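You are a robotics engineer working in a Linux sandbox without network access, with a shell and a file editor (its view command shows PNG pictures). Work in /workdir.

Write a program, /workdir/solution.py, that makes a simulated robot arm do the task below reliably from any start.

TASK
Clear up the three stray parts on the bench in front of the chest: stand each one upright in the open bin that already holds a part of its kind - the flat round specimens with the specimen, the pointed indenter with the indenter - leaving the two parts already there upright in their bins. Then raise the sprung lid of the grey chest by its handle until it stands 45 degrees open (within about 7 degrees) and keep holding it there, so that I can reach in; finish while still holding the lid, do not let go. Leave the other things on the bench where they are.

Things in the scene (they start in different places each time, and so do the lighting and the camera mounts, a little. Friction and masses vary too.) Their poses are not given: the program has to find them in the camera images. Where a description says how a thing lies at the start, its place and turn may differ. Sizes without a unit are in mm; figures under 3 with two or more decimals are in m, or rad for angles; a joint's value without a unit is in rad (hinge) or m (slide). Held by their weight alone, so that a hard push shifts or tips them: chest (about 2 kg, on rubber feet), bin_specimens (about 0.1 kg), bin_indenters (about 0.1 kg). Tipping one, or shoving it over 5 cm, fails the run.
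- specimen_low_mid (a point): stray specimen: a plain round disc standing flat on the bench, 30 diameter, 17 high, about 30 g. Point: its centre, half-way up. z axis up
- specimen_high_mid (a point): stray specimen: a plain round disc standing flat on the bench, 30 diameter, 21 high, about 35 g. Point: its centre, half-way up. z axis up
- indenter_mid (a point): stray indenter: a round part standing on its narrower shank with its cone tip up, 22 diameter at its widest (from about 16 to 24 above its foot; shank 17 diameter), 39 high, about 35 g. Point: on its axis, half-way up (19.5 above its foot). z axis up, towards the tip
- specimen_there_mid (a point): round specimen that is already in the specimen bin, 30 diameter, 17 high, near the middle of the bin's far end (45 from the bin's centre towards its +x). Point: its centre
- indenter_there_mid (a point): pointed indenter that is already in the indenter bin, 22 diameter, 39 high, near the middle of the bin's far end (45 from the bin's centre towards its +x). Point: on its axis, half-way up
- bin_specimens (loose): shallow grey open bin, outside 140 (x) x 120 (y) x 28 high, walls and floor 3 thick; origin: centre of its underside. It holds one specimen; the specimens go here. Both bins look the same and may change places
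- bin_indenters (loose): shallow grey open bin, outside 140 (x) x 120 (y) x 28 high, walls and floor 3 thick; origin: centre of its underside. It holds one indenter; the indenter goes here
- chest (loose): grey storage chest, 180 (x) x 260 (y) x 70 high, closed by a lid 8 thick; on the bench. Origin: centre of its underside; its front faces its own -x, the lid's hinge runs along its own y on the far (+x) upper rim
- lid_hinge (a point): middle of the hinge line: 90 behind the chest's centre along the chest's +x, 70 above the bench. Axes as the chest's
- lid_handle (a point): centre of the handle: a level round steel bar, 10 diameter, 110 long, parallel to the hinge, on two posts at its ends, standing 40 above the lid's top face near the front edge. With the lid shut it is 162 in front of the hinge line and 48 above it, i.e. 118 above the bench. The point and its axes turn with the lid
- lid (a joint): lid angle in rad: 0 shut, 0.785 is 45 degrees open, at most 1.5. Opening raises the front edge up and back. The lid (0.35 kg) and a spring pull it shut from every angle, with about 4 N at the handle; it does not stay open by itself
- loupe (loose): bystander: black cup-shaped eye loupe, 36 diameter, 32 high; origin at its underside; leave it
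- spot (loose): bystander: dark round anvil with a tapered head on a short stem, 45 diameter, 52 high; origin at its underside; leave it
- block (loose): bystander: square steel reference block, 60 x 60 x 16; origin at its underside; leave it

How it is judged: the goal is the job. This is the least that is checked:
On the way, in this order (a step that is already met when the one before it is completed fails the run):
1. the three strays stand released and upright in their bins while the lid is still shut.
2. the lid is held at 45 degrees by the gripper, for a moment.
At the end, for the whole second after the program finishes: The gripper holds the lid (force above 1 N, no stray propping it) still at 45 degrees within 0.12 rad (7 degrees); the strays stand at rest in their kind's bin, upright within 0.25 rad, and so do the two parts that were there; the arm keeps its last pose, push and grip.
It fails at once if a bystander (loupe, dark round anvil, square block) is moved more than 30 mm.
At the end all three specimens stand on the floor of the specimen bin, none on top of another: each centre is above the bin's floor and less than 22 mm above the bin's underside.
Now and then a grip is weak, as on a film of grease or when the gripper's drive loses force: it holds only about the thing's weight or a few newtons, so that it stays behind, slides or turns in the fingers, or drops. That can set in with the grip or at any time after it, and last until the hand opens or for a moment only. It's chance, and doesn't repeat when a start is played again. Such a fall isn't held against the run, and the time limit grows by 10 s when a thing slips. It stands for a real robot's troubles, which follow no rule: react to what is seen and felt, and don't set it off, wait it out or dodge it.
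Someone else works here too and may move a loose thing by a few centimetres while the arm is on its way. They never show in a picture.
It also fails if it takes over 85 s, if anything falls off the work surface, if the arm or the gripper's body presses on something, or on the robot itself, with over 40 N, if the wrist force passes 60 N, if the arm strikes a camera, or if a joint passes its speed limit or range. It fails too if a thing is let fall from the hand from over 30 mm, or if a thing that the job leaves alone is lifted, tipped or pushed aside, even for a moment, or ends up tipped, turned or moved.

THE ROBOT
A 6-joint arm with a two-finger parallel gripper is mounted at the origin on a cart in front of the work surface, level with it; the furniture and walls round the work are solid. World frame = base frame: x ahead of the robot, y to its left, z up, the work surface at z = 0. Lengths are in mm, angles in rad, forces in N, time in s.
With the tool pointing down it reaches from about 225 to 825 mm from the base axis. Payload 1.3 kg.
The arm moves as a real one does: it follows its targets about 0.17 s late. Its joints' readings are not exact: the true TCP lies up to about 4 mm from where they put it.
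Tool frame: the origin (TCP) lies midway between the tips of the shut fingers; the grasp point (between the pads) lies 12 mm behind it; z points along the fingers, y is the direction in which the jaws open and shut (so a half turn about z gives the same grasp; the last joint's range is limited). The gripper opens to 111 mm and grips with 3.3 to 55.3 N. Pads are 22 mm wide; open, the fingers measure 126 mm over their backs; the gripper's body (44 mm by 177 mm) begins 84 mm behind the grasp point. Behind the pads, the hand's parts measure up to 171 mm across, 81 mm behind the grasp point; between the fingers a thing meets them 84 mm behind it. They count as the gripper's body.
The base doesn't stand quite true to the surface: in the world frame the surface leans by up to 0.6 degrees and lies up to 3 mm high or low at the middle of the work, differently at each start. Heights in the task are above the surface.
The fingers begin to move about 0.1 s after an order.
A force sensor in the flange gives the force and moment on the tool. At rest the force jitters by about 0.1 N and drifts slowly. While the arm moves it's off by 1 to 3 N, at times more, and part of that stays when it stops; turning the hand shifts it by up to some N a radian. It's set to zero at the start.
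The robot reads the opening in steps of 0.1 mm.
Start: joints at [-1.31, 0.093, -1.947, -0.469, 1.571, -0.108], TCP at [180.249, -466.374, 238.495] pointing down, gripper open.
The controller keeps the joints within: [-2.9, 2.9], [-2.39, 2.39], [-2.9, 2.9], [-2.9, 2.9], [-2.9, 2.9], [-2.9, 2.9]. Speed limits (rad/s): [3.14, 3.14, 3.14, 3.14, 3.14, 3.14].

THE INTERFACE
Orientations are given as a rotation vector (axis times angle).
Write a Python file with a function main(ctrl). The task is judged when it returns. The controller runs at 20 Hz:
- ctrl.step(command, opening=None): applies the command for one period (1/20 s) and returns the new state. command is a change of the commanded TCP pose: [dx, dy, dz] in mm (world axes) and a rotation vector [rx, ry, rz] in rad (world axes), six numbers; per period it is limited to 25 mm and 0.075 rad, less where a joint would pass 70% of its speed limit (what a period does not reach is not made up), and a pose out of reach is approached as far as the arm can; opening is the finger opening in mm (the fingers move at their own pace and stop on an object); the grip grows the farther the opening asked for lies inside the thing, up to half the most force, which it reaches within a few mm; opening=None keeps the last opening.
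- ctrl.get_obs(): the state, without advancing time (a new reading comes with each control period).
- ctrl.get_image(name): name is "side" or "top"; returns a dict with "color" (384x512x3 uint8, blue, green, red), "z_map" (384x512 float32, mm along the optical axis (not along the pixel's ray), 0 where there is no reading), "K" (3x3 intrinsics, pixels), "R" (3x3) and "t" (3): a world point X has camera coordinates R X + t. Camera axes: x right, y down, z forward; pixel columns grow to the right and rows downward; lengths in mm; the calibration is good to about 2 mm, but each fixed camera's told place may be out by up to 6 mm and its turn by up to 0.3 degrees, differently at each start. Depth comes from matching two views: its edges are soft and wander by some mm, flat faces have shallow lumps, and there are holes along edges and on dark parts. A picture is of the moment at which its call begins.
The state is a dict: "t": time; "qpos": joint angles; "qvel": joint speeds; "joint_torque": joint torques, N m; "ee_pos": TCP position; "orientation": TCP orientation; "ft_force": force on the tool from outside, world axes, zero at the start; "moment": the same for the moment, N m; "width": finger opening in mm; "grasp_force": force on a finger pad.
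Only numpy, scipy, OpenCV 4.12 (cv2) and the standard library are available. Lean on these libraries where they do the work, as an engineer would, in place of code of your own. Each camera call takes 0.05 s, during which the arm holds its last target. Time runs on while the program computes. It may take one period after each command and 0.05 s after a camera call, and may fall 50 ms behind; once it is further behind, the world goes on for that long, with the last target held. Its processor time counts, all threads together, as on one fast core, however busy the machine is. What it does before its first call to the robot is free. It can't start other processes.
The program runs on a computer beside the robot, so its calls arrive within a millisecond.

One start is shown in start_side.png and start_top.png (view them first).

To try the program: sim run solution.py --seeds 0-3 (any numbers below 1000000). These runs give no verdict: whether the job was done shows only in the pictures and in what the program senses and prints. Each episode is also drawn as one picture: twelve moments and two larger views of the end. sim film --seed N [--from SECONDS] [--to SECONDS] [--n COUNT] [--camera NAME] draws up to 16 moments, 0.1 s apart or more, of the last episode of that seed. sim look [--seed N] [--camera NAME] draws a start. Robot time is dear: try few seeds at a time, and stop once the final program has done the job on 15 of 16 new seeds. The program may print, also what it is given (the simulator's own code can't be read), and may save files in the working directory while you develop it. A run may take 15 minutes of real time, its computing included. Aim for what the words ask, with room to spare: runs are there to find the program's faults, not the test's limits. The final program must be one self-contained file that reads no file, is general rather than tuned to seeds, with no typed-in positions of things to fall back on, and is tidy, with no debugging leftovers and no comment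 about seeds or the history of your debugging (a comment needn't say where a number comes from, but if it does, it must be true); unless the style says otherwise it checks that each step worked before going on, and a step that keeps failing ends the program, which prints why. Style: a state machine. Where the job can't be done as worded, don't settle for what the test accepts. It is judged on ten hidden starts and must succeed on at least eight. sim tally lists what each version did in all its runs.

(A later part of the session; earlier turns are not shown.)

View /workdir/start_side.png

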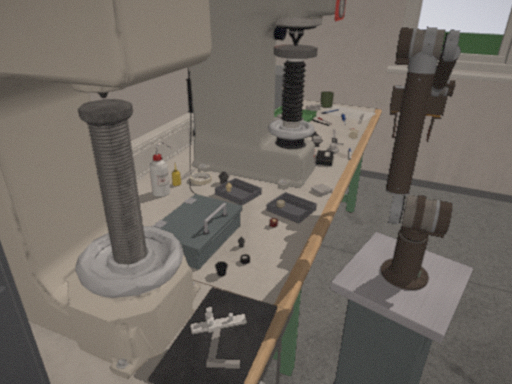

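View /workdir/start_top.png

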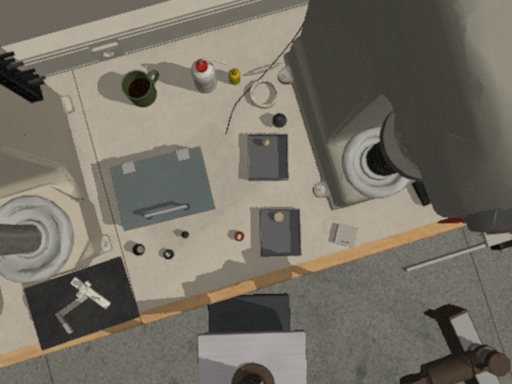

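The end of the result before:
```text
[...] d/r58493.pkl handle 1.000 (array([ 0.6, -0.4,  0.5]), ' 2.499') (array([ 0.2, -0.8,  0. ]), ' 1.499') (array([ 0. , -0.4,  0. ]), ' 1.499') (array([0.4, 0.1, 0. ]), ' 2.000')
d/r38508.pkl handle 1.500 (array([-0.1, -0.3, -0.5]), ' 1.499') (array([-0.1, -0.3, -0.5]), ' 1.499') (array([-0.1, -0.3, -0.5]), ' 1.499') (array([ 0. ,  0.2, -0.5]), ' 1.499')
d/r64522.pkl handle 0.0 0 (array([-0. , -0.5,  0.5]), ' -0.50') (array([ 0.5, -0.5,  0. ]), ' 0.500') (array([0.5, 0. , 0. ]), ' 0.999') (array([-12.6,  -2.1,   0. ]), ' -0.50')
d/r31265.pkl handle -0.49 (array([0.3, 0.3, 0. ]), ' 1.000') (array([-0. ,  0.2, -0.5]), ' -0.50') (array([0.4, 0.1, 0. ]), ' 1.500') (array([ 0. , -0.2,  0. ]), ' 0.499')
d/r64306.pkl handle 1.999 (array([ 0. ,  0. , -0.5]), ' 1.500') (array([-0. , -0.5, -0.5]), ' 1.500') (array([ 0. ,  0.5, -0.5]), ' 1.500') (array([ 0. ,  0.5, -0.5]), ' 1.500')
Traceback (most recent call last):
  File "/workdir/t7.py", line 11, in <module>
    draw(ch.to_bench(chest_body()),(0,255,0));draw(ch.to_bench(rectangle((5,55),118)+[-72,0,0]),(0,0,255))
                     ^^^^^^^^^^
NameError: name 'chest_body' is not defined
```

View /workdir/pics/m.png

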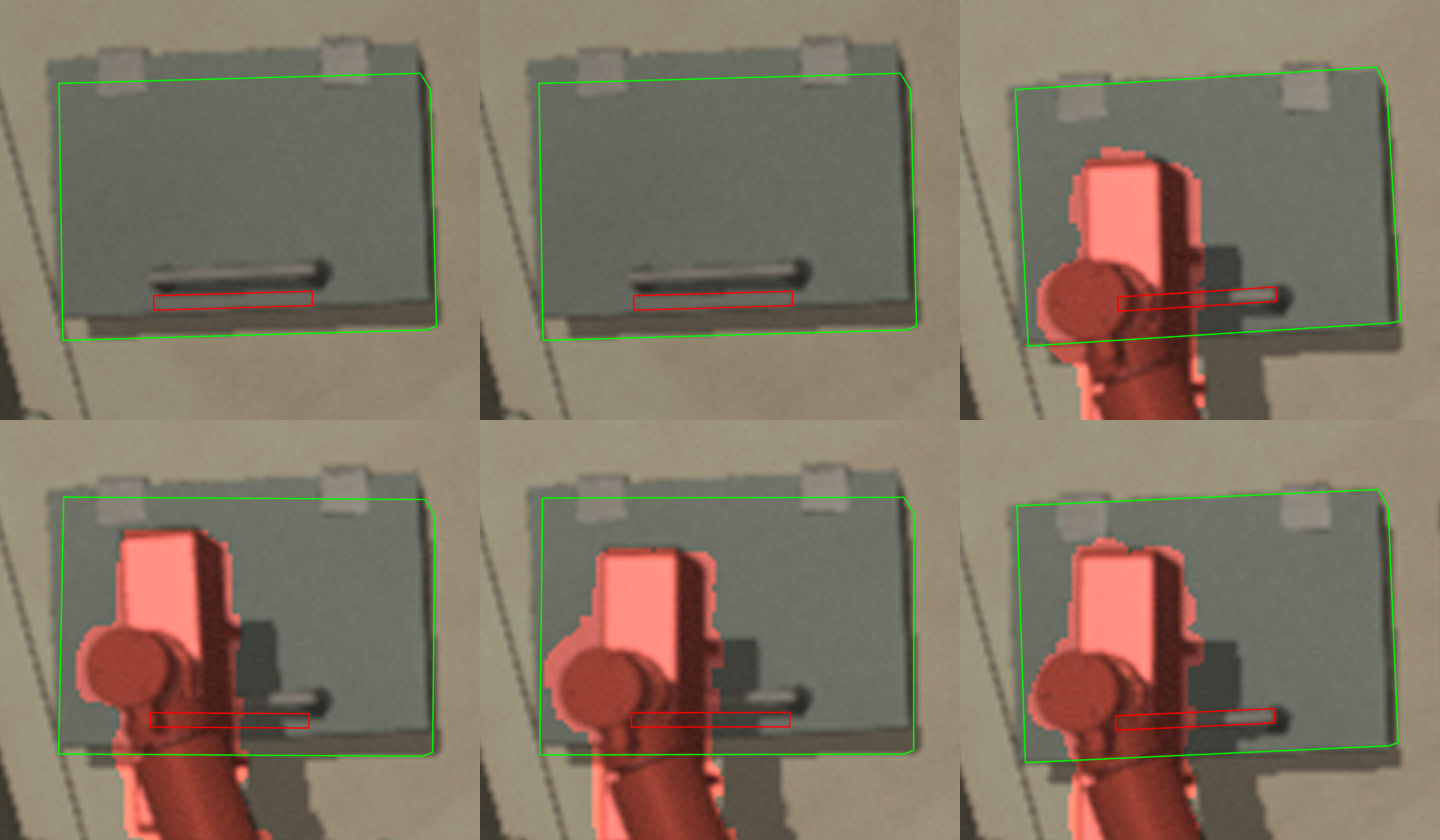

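```bash
cd /workdir; sed -n '/^class Scene/,$p' solution.py; awk 'length>100' solution.py | wc -l; wc -l solution.py
```

```text
class Scene:
    """What is believed to be on the bench, and its upkeep from new top views."""

    def __init__(self, top, side, hand):
        self.first = top
        self.chest = find_chest(top)
        self.bins, self.residents = find_bins(top)
        spots = top.spots(3, 60)
        self.parts, self.bystanders = find_round_things(top, side, spots[~self.boxed(spots, 5)])
        points = top.points[top.valid & (top.height > 22) & (top.height < 400)]
        known = self.boxed(points, 22)
        for thing in self.round_things():
            known |= apart(points, thing.pos) < 38
        for share in np.linspace(0, 1, 8):      # the arm itself, from its base to the hand
            known |= apart(points, share * hand) < 160
        self.clutter = points[~known]

    def round_things(self):
        return self.parts + self.bystanders + list(self.residents.values())

    def boxed(self, points, margin):
        """Which points lie over the chest or a bin."""
        boxes = [(self.chest, CHEST_HALF)] + [(b, BIN_HALF) for b in self.bins.values()]
        return np.any([box.covers(points, half, margin) for box, half in boxes], 0)

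    def floor_height(self, point):
        return BIN_FLOOR * any(b.covers(point, BIN_HALF) for b in self.bins.values())

    def is_put_away(self, part):
        upright = not (part.lying or part.face_down)
        return upright and self.bins[part.kind].covers(part.pos, BIN_HALF, -8)

    def follow_bin(self, top, kind):
        """Refit a bin; if it has been moved, its contents have gone with it."""
        old, new = self.bins[kind], track_bin(top, self.bins[kind])
        if new.score < 0.45:
            return False
        moved = apart(new.pos, old.pos) > 9 or abs(new.yaw - old.yaw) > 0.1
        for thing in self.round_things():
            if moved and old.covers(thing.pos, BIN_HALF):
                thing.pos = new.to_bench(old.to_own(thing.pos))
        if moved or new.score > old.score - 0.05:
            self.bins[kind] = new
        return True

    def follow_visible(self, top, things):
        """Refit those of the things whose last place the arm does not hide."""
        clear = top.clear_of(100)
        for thing in things:
            if top.at(clear, thing.pos + ring(20, 20)).min() > 0.5:
                self.search(top, thing, 0.7 * thing.score)

    def strays(self):
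        return [part for part in self.parts if not self.is_put_away(part)]

    def check_residents(self, top):
        """Refit the parts that were in the bins at the start; they must still stand."""
        for kind, resident in self.residents.items():
            fit = refine(top, resident, top.yellow_edge)
            if fit.score > 0.7 * resident.score:
                resident.pos = fit.pos
            elif fit_posture(top, kind, fit.pos, top.yellow_edge).lying:
                raise Failure(f"the {kind} that was in its bin has been knocked over")

    def search(self, top, thing, least_score, everywhere=False):
        """Move a dark thing to its best fit near where it was; with `everywhere`, also look
        where the picture has grown darker since the start. Whether it was found."""
        spots = thing.pos + grid(63, 3)
        if everywhere:
            darker = cv2.blur(top.grey, (5, 5)) / cv2.blur(self.first.grey + 1, (5, 5))
            bench = top.spots(3, 60)
            spots = np.vstack([spots, bench[top.at(darker, bench) < 0.85]])
        others = [other.pos for other in self.round_things() if other is not thing]

        def vacant(points):
            taken = np.any([apart(points, other) < 17 for other in others], 0)
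            return ~(taken | self.chest.covers(points, CHEST_HALF))

        def merit(score, points):       # staying put is likelier than having moved
            return score - 0.0012 * np.minimum(apart(points, thing.pos), 60)

        spots, clear, fits = spots[vacant(spots)], top.clear_of(60), []
        if not len(spots):
            return False
        bodies = [round_body(thing.kind)]
        if thing.kind in DIAMETER:
            bodies += [turn(yaw).apply(round_body(thing.kind, True)) for yaw in degrees(165, 30)]
        scores = np.max([top.rate(body, spots, top.dark_edge, clear) for body in bodies], 0)
        for i in peaks(spots, merit(scores, spots), 3, 22):
            if scores[i] < 0.6 * max(scores.max(), least_score):
                continue
            pos = np.r_[spots[i, :2], self.floor_height(spots[i])]
            fit = fit_posture(top, thing.kind, pos, top.dark_edge, clear)
            rival = LOOKALIKE.get(thing.kind)
            if rival and refine(top, Thing(rival, fit.pos), top.dark_edge, clear).score > fit.score:
                continue
            if fit.score > least_score and vacant(fit.pos):
                fits.append(fit)
        fits.sort(key=lambda fit: -merit(fit.score, fit.pos))
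        if fits:
            thing.become(fits[0])
        return bool(fits)

    def bare_spots(self, top, near):
        """Places on the bare bench, the roomy ones closest to `near` first."""
        height, spots = cv2.blur(top.height, (5, 5)), top.spots(10, 10)
        bare = (abs(height) < 10) & (top.grey > 0.75 * np.median(top.at(top.grey, spots)))
        pixels_per_mm = np.linalg.norm(np.diff(top.project(near + np.eye(3)[:2]), axis=0)) / 2 ** 0.5
        room = top.at(cv2.distanceTransform(bare.astype(np.uint8), cv2.DIST_L2, 5), spots)
        room /= pixels_per_mm
        cost = apart(spots, near) - 10 * np.minimum(room, 70)
        usable = (room > 30) & ~self.boxed(spots, 30) & (np.hypot(*spots.T[:2]) > 380)
        return spots[usable][cost[usable].argsort()]


# ---------------------------------------------------------------- room for the hand

def hand_points(*openings):
    """Surface points of the hand in the tool frame, with the fingers at each opening."""
    across = [s * (o / 2 + t) for o in openings for s in (-1, 1) for t in (0, FINGER_THICKNESS)]
    fingers = lattice(np.linspace(-PAD_HALF, PAD_HALF, 5), across, -np.arange(0, BODY_BEHIND, 9))
    body = lattice(np.linspace(-1, 1, 5) * BODY_HALF[0], np.linspace(-1, 1, 17) * BODY_HALF[1],
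                   np.linspace(-PLATE_BEHIND, -BODY_BEHIND, 4))
    return np.vstack([fingers, body, ring(40, -TOOL_LENGTH), ring(40, -TOOL_LENGTH - 50)])


class HeightMap:
    """The heights of everything on the bench, also grown sideways by several margins."""

    CELL, CORNER, SHAPE = 2.5, np.array([0, -750]), (600, 400)
    MARGINS = (2.5, 5, 7.5, 10, 12.5, 15)

    def __init__(self, scene, without=None):
        self.heights = np.zeros(self.SHAPE, np.float32)
        for bin_ in scene.bins.values():
            self.paint(bin_.to_bench(rectangle(BIN_HALF, BIN_HEIGHT)))
            self.paint(bin_.to_bench(rectangle(np.subtract(BIN_HALF, 4), BIN_FLOOR)))
        for thing in scene.round_things():
            if thing is not without:
                self.paint(thing.to_bench(thing.body()))
        self.paint(scene.chest.to_bench(lid_outline()))
        self.paint(scene.chest.to_bench(rectangle((6, HANDLE_HALF + 6), 5) + HINGE + HANDLE_ARM))
        np.maximum.at(self.heights, self.cells(scene.clutter), scene.clutter[:, 2])
        self.grown = {}
        for margin in self.MARGINS:
            size = 2 * round(margin / self.CELL) + 1
            kernel = cv2.getStructuringElement(cv2.MORPH_ELLIPSE, (size, size))
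            self.grown[margin] = cv2.dilate(self.heights, kernel)

    def cells(self, points):
        index = np.rint((points[..., :2] - self.CORNER) / self.CELL).astype(np.int32)
        return index[..., 1].clip(0, self.SHAPE[0] - 1), index[..., 0].clip(0, self.SHAPE[1] - 1)

    def paint(self, points):
        hull = cv2.convexHull(np.stack(self.cells(points)[::-1], -1))
        cv2.fillConvexPoly(self.heights, hull, float(points[:, 2].max()))

    def lowest(self, pose, points, margin):
        """The least TCP height at which the tool-frame `points` clear everything."""
        points = hand_rotation(pose).apply(points)
        return (self.grown[margin][self.cells(points + pose[:3])] - points[:, 2]).max()

    def clearance(self, pose, points):
        """The widest sideways margin that the hand keeps, coming straight down to `pose`."""
        return max([m for m in self.MARGINS if self.lowest(pose, points, m) < pose[2] + 1] + [0])

    def safe_height(self, poses, points):
        return max(self.lowest(pose, points, 12.5) for pose in poses) + 12

    def route(self, start, goal, points):
        """Corners of a short way between two poses that goes round tall things, and its height."""
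        def rated(corners):
            legs = list(zip(corners, corners[1:]))
            poses = [pose for a, b in legs for pose in np.linspace(
                a, b, 2 + int(apart(a, b) / 15 + 6 * abs(a - b)[3:].max()))]
            height = max(self.safe_height(poses, points), min(start[2], goal[2]))
            length = sum(apart(a, b) + 80 for a, b in legs)
            return length + 8 * height, corners, height

        routes = [rated([start, goal])]
        if routes[0][2] > max(start[2], goal[2], LID_TOP):
            for share in (0.3, 0.5, 0.7):
                for shift in lattice([-120, -60, 0], [-120, -60, 0, 60], [0]):
                    via = start + share * (goal - start) + np.r_[shift, 0, 0]
                    if wrist_has_room(np.r_[via[:2], 50, via[3:]]):
                        routes.append(rated([start, via, goal]))
        return min(routes, key=lambda route: route[0])[1:]


@dataclass
class Grasp:
    pose: np.ndarray
    width: float             # of the part between the jaws
    opening: float
    room: float              # sideways clearance of the hand
    body: np.ndarray = None  # in the tool frame: the part's surface
    top: np.ndarray = None   # in the tool frame: the direction of the part's top

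    def release_rotation(self, yaw):
        """A leaning hand sets the part down after a quarter turn about the jaws' axis."""
        return hand_rotation([0, 0, 0, yaw, self.release_tilt()])

    def release_tilt(self):
        return self.pose[4] - np.sign(self.pose[4]) * np.pi / 2

    def stands_up(self):
        return self.release_rotation(0).apply(self.top)[2] > 0.5


def leaning_choices(part, towards, length, yaw_now):
    """Grasps with the hand leaning in the direction `towards`, along which the part measures
    `length`. The quarter turn brings that side of the part up."""
    yaw = usable_yaw(towards + np.pi / 2, yaw_now)
    side, choices = np.sign(np.sin(yaw - towards)), []
    for merit, lean in ((22, 45), (20, 35), (20, 55)):
        tilt = side * np.radians(lean)
        low_corner = hand_rotation([0, 0, 0, yaw, tilt]).apply([-side * PAD_HALF, 0, 0])
        # Far enough ahead that the pad's other corner ends up above the part's underside.
        ahead = max(2 * PAD_HALF * np.cos(tilt) + 5 - length / 2, 0)
        tip = part.pos + ahead * heading(towards) + 2 * UP - low_corner
        choices.append((merit - abs(yaw - yaw_now), np.r_[tip, yaw, tilt], DIAMETER[part.kind]))
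    return choices


def grasp_choices(part, yaw_now):
    """(merit, pose, width) of the ways to take a part. One that lies or is face down is best
    taken with a leaning hand; from straight above it can only be moved to a better place."""
    width = DIAMETER[part.kind]
    if part.lying:
        tip, length = part.pos + 4 * UP, np.ptp(part.body()[:, 0])
        return [(0, np.r_[tip, usable_yaw(part.yaw + np.pi / 2, yaw_now), 0], width),
                (-8, np.r_[tip, usable_yaw(part.yaw, yaw_now), 0], length),
                *leaning_choices(part, part.yaw, length, yaw_now)]
    yaws = [usable_yaw(yaw, yaw_now) for yaw in degrees(86.25, 7.5)]
    tip = part.pos + GRIP_HEIGHT[part.kind] * UP
    choices = [(-3 * abs(yaw - yaw_now), np.r_[tip, yaw, 0], width) for yaw in yaws]
    if part.face_down:
        for towards in degrees(157.5, 45):
            choices += leaning_choices(part, towards, width, yaw_now)
    return choices


def plan_grasp(heights, part, yaw_now):
    """The best grasp of a part that has room, off its centre if need be. None if there is none."""
    choices, options = grasp_choices(part, yaw_now), []
    for shift in sorted(grid(4, 4), key=np.linalg.norm):
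        for merit, pose, width in choices:
            pose = pose + np.r_[shift, 0, 0]
            if not wrist_has_room(pose):
                continue
            for slack in (50, 36, 24, 16, 10):
                room = heights.clearance(pose, hand_points(width + slack, width + slack / 2, width))
                play = slack / 2 - abs(shift @ heading(pose[3]))
                if room >= (5 if pose[4] else 2.5) and play >= 4:
                    grasp = Grasp(pose, width, width + slack, room)
                    options.append((merit + min(room, play) + slack / 12, grasp))
        if any(grasp.room >= 5 for _, grasp in options):
            break
    if not options:
        return None
    grasp = max(options, key=lambda option: option[0])[1]
    to_tool = hand_rotation(grasp.pose).inv()
    grasp.body = to_tool.apply(part.to_bench(part.body()) - grasp.pose[:3])
    grasp.top = to_tool.apply(part.top_axis())
    return grasp


def plan_release(heights, grasp, part, spots, yaws):
    """The pose that sets the held part down on one of the spots with the most room, and the
    part as it will then be. Earlier spots and yaws win ties. None if there is no room."""
    points = np.vstack([hand_points(grasp.width, grasp.width + RELEASE_SLACK), grasp.body])
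    most, choice = 0, None
    for yaw in yaws:
        rotation = grasp.release_rotation(yaw)
        body, top = rotation.apply(grasp.body), rotation.apply(grasp.top)
        underside = np.r_[(body.min(0) + body.max(0))[:2] / 2, body[:, 2].min()]
        for spot in spots:
            pose = np.r_[spot - underside, yaw, grasp.release_tilt()]
            room = heights.clearance(pose, points) if wrist_has_room(pose) else 0
            if room > most:
                most, choice = room, (pose, replace(part, pos=spot, yaw=np.arctan2(top[1], top[0]),
                                                    lying=abs(top[2]) < 0.5, face_down=top[2] < -0.5))
            if room >= 10:
                return choice
    return choice


def plan_regrasp(heights, grasp, part, spots):
    """Like plan_release, but laying the part across the arm where a leaning hand can take it."""
    top = grasp.release_rotation(0).apply(grasp.top)
    for spot in spots[:40:2]:
        across = np.arctan2(spot[1], spot[0]) + np.pi / 2
        yaw = usable_yaw(across - np.arctan2(top[1], top[0]), grasp.pose[3])
        choice = plan_release(heights, grasp, part, [spot], [yaw])
        again = choice and plan_grasp(heights, choice[1], yaw)
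        if again and again.pose[4] and again.room >= 10:
            return choice
    return None


# ---------------------------------------------------------------- the arm

class Arm:
    """Smooth and guarded moves in the bench frame."""
< truncated lines 305-419 >
...h) > 4:
                return False
            if self.obs["grasp_force"] > FIRM_GRIP:
                return True
            print("The grip feels weak; taking hold again.")
        return False

    def is_empty(self):
        return self.width < 6


# ---------------------------------------------------------------- the job

class Job:
    """The state machine: every state is a method that returns the next state."""

    TRIES = 6

    def __init__(self, ctrl):
        self.ctrl = ctrl
        self.tries, self.time_limit = Counter(), TIME_LIMIT
        self.arm = self.scene = self.top = None
        self.part = self.grasp = self.release = self.placed = self.lid_angle = None

    def run(self):
        state = self.survey
        while state:
            state = state()

    # Helpers

    def count_try(self, key, what):
        self.tries[key] += 1
        if self.tries[key] > self.TRIES:
            raise Failure(f"{what} failed {self.TRIES} times")

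    def view(self, camera, frames=2):
        images = [self.ctrl.get_image(camera) for _ in range(frames)]
        return View(images, self.arm.plane)

    def align_hand(self, top, reach=4, trust=0.5):
        """Correct the hand's x and y from where the top camera sees its plate."""
        arm = self.arm
        plate = arm.rotation.apply(rectangle(PLATE_HALF, -PLATE_BEHIND))
        fit = Thing("plate", arm.position)
        clear = top.clear_of(arm.position[2] + PLATE_BEHIND + 35)
        for offsets in (grid(reach, 1), grid(1, 0.25)):
            fit = top.match(plate, fit, top.light_edge, offsets, clear=clear)
        if fit.score > 0.2:
            arm.shift_frame(trust * (arm.position - fit.pos))
        return fit.score > 0.2

    def lookout_beside(self, heights, pose, points):
        """A pose close to a grasp in which the hand does not hide the part from above."""
        sight = pose[:3] + (self.top.eye - pose[:3]) * 250 / self.top.eye[2]
        options = []
        for side in (-1, 1):
            way = heading(pose[3] + side * np.pi / 2)
            hover = np.r_[(sight + 85 * way)[:2], 0, pose[3], 0]
            hover[2] = max(heights.safe_height([hover], points), 60)
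            if way @ pose[:3] < 0.7 * np.hypot(*pose[:2]) and wrist_has_room(hover):
                options.append(hover)
        return min(options, key=lambda hover: apart(hover, pose) + 2 * hover[2], default=None)

    def choose_grasp(self):
        part = self.part
        self.grasp = plan_grasp(HeightMap(self.scene, without=part), part, self.arm.pose[3])
        if self.grasp is None:
            raise Failure(f"there is no room to grasp the {part.kind}")
        self.arm.opening = self.grasp.opening
        return self.grasp

    def choose_release(self, heights):
        """Into the bin if the part will stand there; otherwise onto the bench, for a regrasp."""
        part, grasp, now = self.part, self.grasp, self.arm.pose[3]
        if grasp.stands_up():
            bin_ = self.scene.bins[part.kind]
            spots = bin_.to_bench(np.array([(*slot, BIN_FLOOR) for slot in BIN_SLOTS], float))
            yaws = sorted(np.arange(*YAW_RANGE, 0.2), key=lambda yaw: abs(yaw - now))
            if not grasp.pose[4]:       # upright, the hand is the same after half a turn
                yaws = yaws[:16]
            yaws = [usable_yaw(bin_.yaw, now)] + yaws
            choice = plan_release(heights, grasp, part, spots, yaws)
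            if choice is None and grasp.pose[4]:
                spots = self.scene.bare_spots(self.top, part.pos)[:8]
                choice = plan_release(heights, grasp, part, spots, yaws)
        else:
            choice = plan_regrasp(heights, grasp, part, self.scene.bare_spots(self.top, part.pos))
        if choice is None:
            raise Failure(f"there is no room to set the {part.kind} down")
        self.release, self.placed = choice

    def check_face(self, top, disc):
        """Mark a fallen specimen that is face down for turning over, if there is time for it."""
        disc.face_down = not (disc.lying or shows_insert(top, disc))
        others = sum(part is not disc for part in self.scene.strays())
        needed = SECONDS_TO_TURN_OVER + others * SECONDS_PER_PART + SECONDS_FOR_LID
        if disc.face_down and self.arm.obs["t"] + needed > self.time_limit:
            print("A specimen has landed face down and there is no time to turn it over.")
            disc.face_down = disc.fallen = False

    def lost_part(self):
        print(f"The {self.part.kind} slipped out of the fingers; looking for it.")
        self.part.pos, self.part.fallen = self.arm.position * [1, 1, 0], True
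        self.time_limit = TIME_LIMIT_AFTER_SLIP
        return self.look

    # States

    def survey(self):
        images = [self.ctrl.get_image("top") for _ in range(3)]
        self.arm = Arm(self.ctrl, fit_bench(images[0]))
        self.top = View(images, self.arm.plane)
        self.scene = Scene(self.top, self.view("side"), self.arm.position)
        return self.calibrate

    def calibrate(self):
        """Find the hand in the top view, and the bench's height by touching it."""
        arm, scene = self.arm, self.scene
        yaw = -2.0      # across the forearm, so that both ends of the plate show
        arm.opening = 2
        arm.move(np.r_[LOOKOUT[:2], arm.pose[2], yaw, 0])
        heights, points = HeightMap(scene), hand_points(arm.opening)
        middle = np.mean([part.pos for part in scene.parts], 0)
        poses = (np.r_[spot, yaw, 0] for spot in scene.bare_spots(self.top, middle))
        pose = next((p for p in poses if heights.clearance(p, points) >= 15), None)
        if pose is None:
            raise Failure("there is no bare spot on the bench to touch")
        arm.travel(heights, pose + [0, 0, 60, 0, 0], points)
        arm.wait(0.4)
        arm.resync()
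        top = self.view("top")
        if not self.align_hand(top, reach=20, trust=1):
            raise Failure("the hand is not seen where it should be")
        scene.follow_visible(top, scene.bystanders + scene.parts)
        arm.move(pose + [0, 0, 19, 0, 0])
        arm.wait(0.2)
        touched = arm.feel_down(0, 22)
        if touched is None:
            raise Failure("the bench was not felt where it is seen")
        arm.shift_frame(touched * UP)
        return self.choose

    def look(self):
        """Stand back and check where everything is and whether the parts stand upright."""
        arm, scene = self.arm, self.scene
        arm.travel(HeightMap(scene, without=self.part),
                   np.r_[LOOKOUT, usable_yaw(arm.pose[3], arm.pose[3]), 0], hand_points(arm.opening))
        arm.wait(0.1)
        self.top = top = self.view("top", 3)
        scene.chest = track_chest(top, scene.chest)
        for kind in scene.bins:
            if not scene.follow_bin(top, kind):
                raise Failure(f"the {kind} bin is no longer seen")
        scene.follow_visible(top, scene.bystanders)
        for part in sorted(scene.parts, key=lambda part: part is self.part):
            in_place = part is not self.part and scene.search(top, part, 0.7 * part.score)
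            if not (in_place or scene.search(top, part, 0.2, everywhere=True)):
                raise Failure(f"one {part.kind} is nowhere to be seen")
            if part.kind == "specimen" and part.fallen:
                self.check_face(top, part)
        scene.check_residents(top)
        return self.choose

    def choose(self):
        left = self.scene.strays()
        if not left:
            self.part = None
            return self.approach_handle
        self.part = min(left, key=lambda part: apart(part.pos, self.scene.bins[part.kind].pos))
        self.count_try(self.part, f"putting the {self.part.kind} away")
        return self.approach_part

    def approach_part(self):
        """Look at the part again from close by, then move over it."""
        arm, scene, part = self.arm, self.scene, self.part
        heights = HeightMap(scene)
        grasp = self.choose_grasp()
        hover = self.lookout_beside(heights, grasp.pose, hand_points(arm.opening))
        if hover is not None:
            arm.travel(heights, hover, hand_points(arm.opening))
            arm.wait(0.25)
            top = self.view("top")
            self.align_hand(top)
            scene.follow_visible(top, [t for t in scene.bystanders + scene.strays() if t is not part])
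            if not scene.search(top, part, 0.7 * part.score):
                return self.look
        side = self.view("side", 1)
        before = side.match(part.body(), part, side.dark_edge, grid(28, 2))
        grasp = self.choose_grasp()
        arm.travel(HeightMap(scene), grasp.pose + [0, 0, 52, 0, 0], hand_points(arm.opening))
        arm.settle()
        side = self.view("side", 1)
        after = side.match(part.body(), before, side.dark_edge, grid(4, 2))
        if before.score > 0.25 and after.score < 0.45 * before.score:
            print(f"The {part.kind} has been moved; looking again.")
            return self.choose
        return self.grip_part

    def grip_part(self):
        arm, part, grasp = self.arm, self.part, self.grasp
        depth = grasp.pose[2]
        if grasp.room < 7.5:        # a tight place: feel the way past the bins' height
            arm.move_to_height(depth + BIN_HEIGHT + 2, 200)
            arm.settle()
            if arm.feel_down(depth, -8) is not None:
                print(f"A finger met something beside the {part.kind}; looking again.")
                return self.withdraw
        if grasp.pose[4]:           # a leaning finger's corner has to reach almost to the floor
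            arm.move_to_height(min(depth + 8, arm.pose[2]), 200)
            arm.wait(0.2)
            arm.feel_down(depth - 2, 5)
            arm.move_to_height(arm.pose[2] + 1.5)
        else:
            arm.move(grasp.pose, 200)
            arm.settle()
        if arm.close_on(grasp.width):
            return self.carry
        print(f"No firm grip on the {part.kind} at {arm.width:.1f} mm; looking again.")
        return self.withdraw

    def withdraw(self):
        self.arm.open_to(self.grasp.opening)
        self.arm.move_to_height(self.arm.pose[2] + 50, 200)
        return self.look

    def carry(self):
        """Take the part to its place, and look at the bin again on arriving."""
        arm, scene, part, grasp = self.arm, self.scene, self.part, self.grasp
        points = np.vstack([hand_points(grasp.width), grasp.body])
        for _ in range(self.TRIES):
            heights = HeightMap(scene, without=part)
            self.choose_release(heights)
            if apart(arm.pose, self.release) < 8 and arm.pose[2] > self.release[2] + 30:
                return self.set_down
            if not arm.travel(heights, self.release + [0, 0, 38, 0, 0], points, CARRY_SPEED,
                              arm.is_empty):
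                return self.lost_part()
            if not scene.is_put_away(self.placed):
                return self.set_down
            arm.wait(0.15)
            scene.follow_bin(self.view("top", 1), part.kind)
        raise Failure(f"the {part.kind} bin does not stay in one place")

    def set_down(self):
        """Lower the part until it is felt to stand, and let go."""
        arm, pose = self.arm, self.release
        arm.move(np.r_[pose[:2], arm.pose[2], pose[3:]])
        if not arm.move(pose + [0, 0, 14, 0, 0], 150, arm.is_empty):
            return self.lost_part()
        arm.feel_down(pose[2], 6)
        self.part.pos, self.part.yaw = self.placed.pos, self.placed.yaw
        arm.open_to(self.grasp.width + RELEASE_SLACK)
        arm.move_to_height(arm.pose[2] + 45, 200)
        return self.look

    def approach_handle(self):
        """Hover over the handle and look at the chest again from there."""
        arm, scene = self.arm, self.scene
        self.count_try("lid", "raising the lid")
        arm.opening = 80
        for _ in range(self.TRIES):
            chest = scene.chest
            arm.travel(HeightMap(scene), self.lid_pose(0) + [0, 0, 38, 0, 0], hand_points(arm.opening))
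            arm.wait(0.3)
            top = self.view("top")
            self.align_hand(top)
            scene.chest = track_chest(top, chest)
            if apart(arm.pose, self.lid_pose(0)) < 8 and abs(scene.chest.yaw - chest.yaw) < 0.1:
                return self.grip_handle
        raise Failure("the chest does not stay in one place")

    def lid_pose(self, angle):
        """The hand's pose at a lid angle. It keeps pointing down: the bar turns in the jaws."""
        chest = self.scene.chest
        return np.r_[handle_point(chest, angle) - 16 * UP, usable_yaw(chest.yaw, self.arm.pose[3]), 0]

    def swing_lid(self, start, end, abort=None):
        def path(share):
            self.lid_angle = start + share * (end - start)
            return self.lid_pose(self.lid_angle)
        return self.arm.follow(path, 0.4 + 3 * abs(end - start), abort)

    def handle_slipped(self):
        return abs(self.arm.width - HANDLE_DIAMETER) > 3.5

    def grip_handle(self):
        arm = self.arm
        arm.move(self.lid_pose(0), 150)
        arm.settle()
        if arm.close_on(HANDLE_DIAMETER):
            return self.raise_lid
        print(f"No firm grip on the handle at {arm.width:.1f} mm; looking again.")
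        return self.leave_handle

    def leave_handle(self):
        self.arm.open_to(50)
        self.arm.move_to_height(self.arm.pose[2] + 50)
        return self.approach_handle

    def raise_lid(self):
        if self.swing_lid(0, LID_GOAL, self.handle_slipped):
            return self.hold_lid
        return self.lid_slipped

    def lid_slipped(self):
        print("The handle slipped in the fingers; taking hold again.")
        if not self.arm.is_empty():
            self.swing_lid(self.lid_angle, 0, self.arm.is_empty)
        return self.leave_handle

    def hold_lid(self):
        """Confirm from the lid's slope in the top view that it is held at the goal."""
        self.arm.wait(0.6)
        top, chest = self.view("top", 3), self.scene.chest
        points = chest.to_own(top.points[top.valid]) - HINGE
        along, above = np.hypot(points[:, 0], points[:, 2]), points[:, 2]
        on_lid = (abs(abs(points[:, 1]) - 95) < 20) & (along > 70) & (along < 150) & (above > -10)
        angle = np.median(np.arctan2(above, -points[:, 0])[on_lid]
                          - np.arcsin((LID_TOP - HINGE[2]) / along[on_lid])) if on_lid.any() else 0
        self.arm.wait(0.2)
        weak = self.arm.obs["grasp_force"] < FIRM_GRIP
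        if weak or self.handle_slipped() or abs(angle - LID_GOAL) > np.radians(5):
            return self.lid_slipped
        print(f"Done: the parts are in their bins and the lid is held at "
              f"{np.degrees(angle):.0f} degrees.")
        return None


def main(ctrl):
    cv2.setNumThreads(1)
    try:
        Job(ctrl).run()
    except Failure as failure:
        print(f"Stopped: {failure}.")
6
1183 solution.py
```

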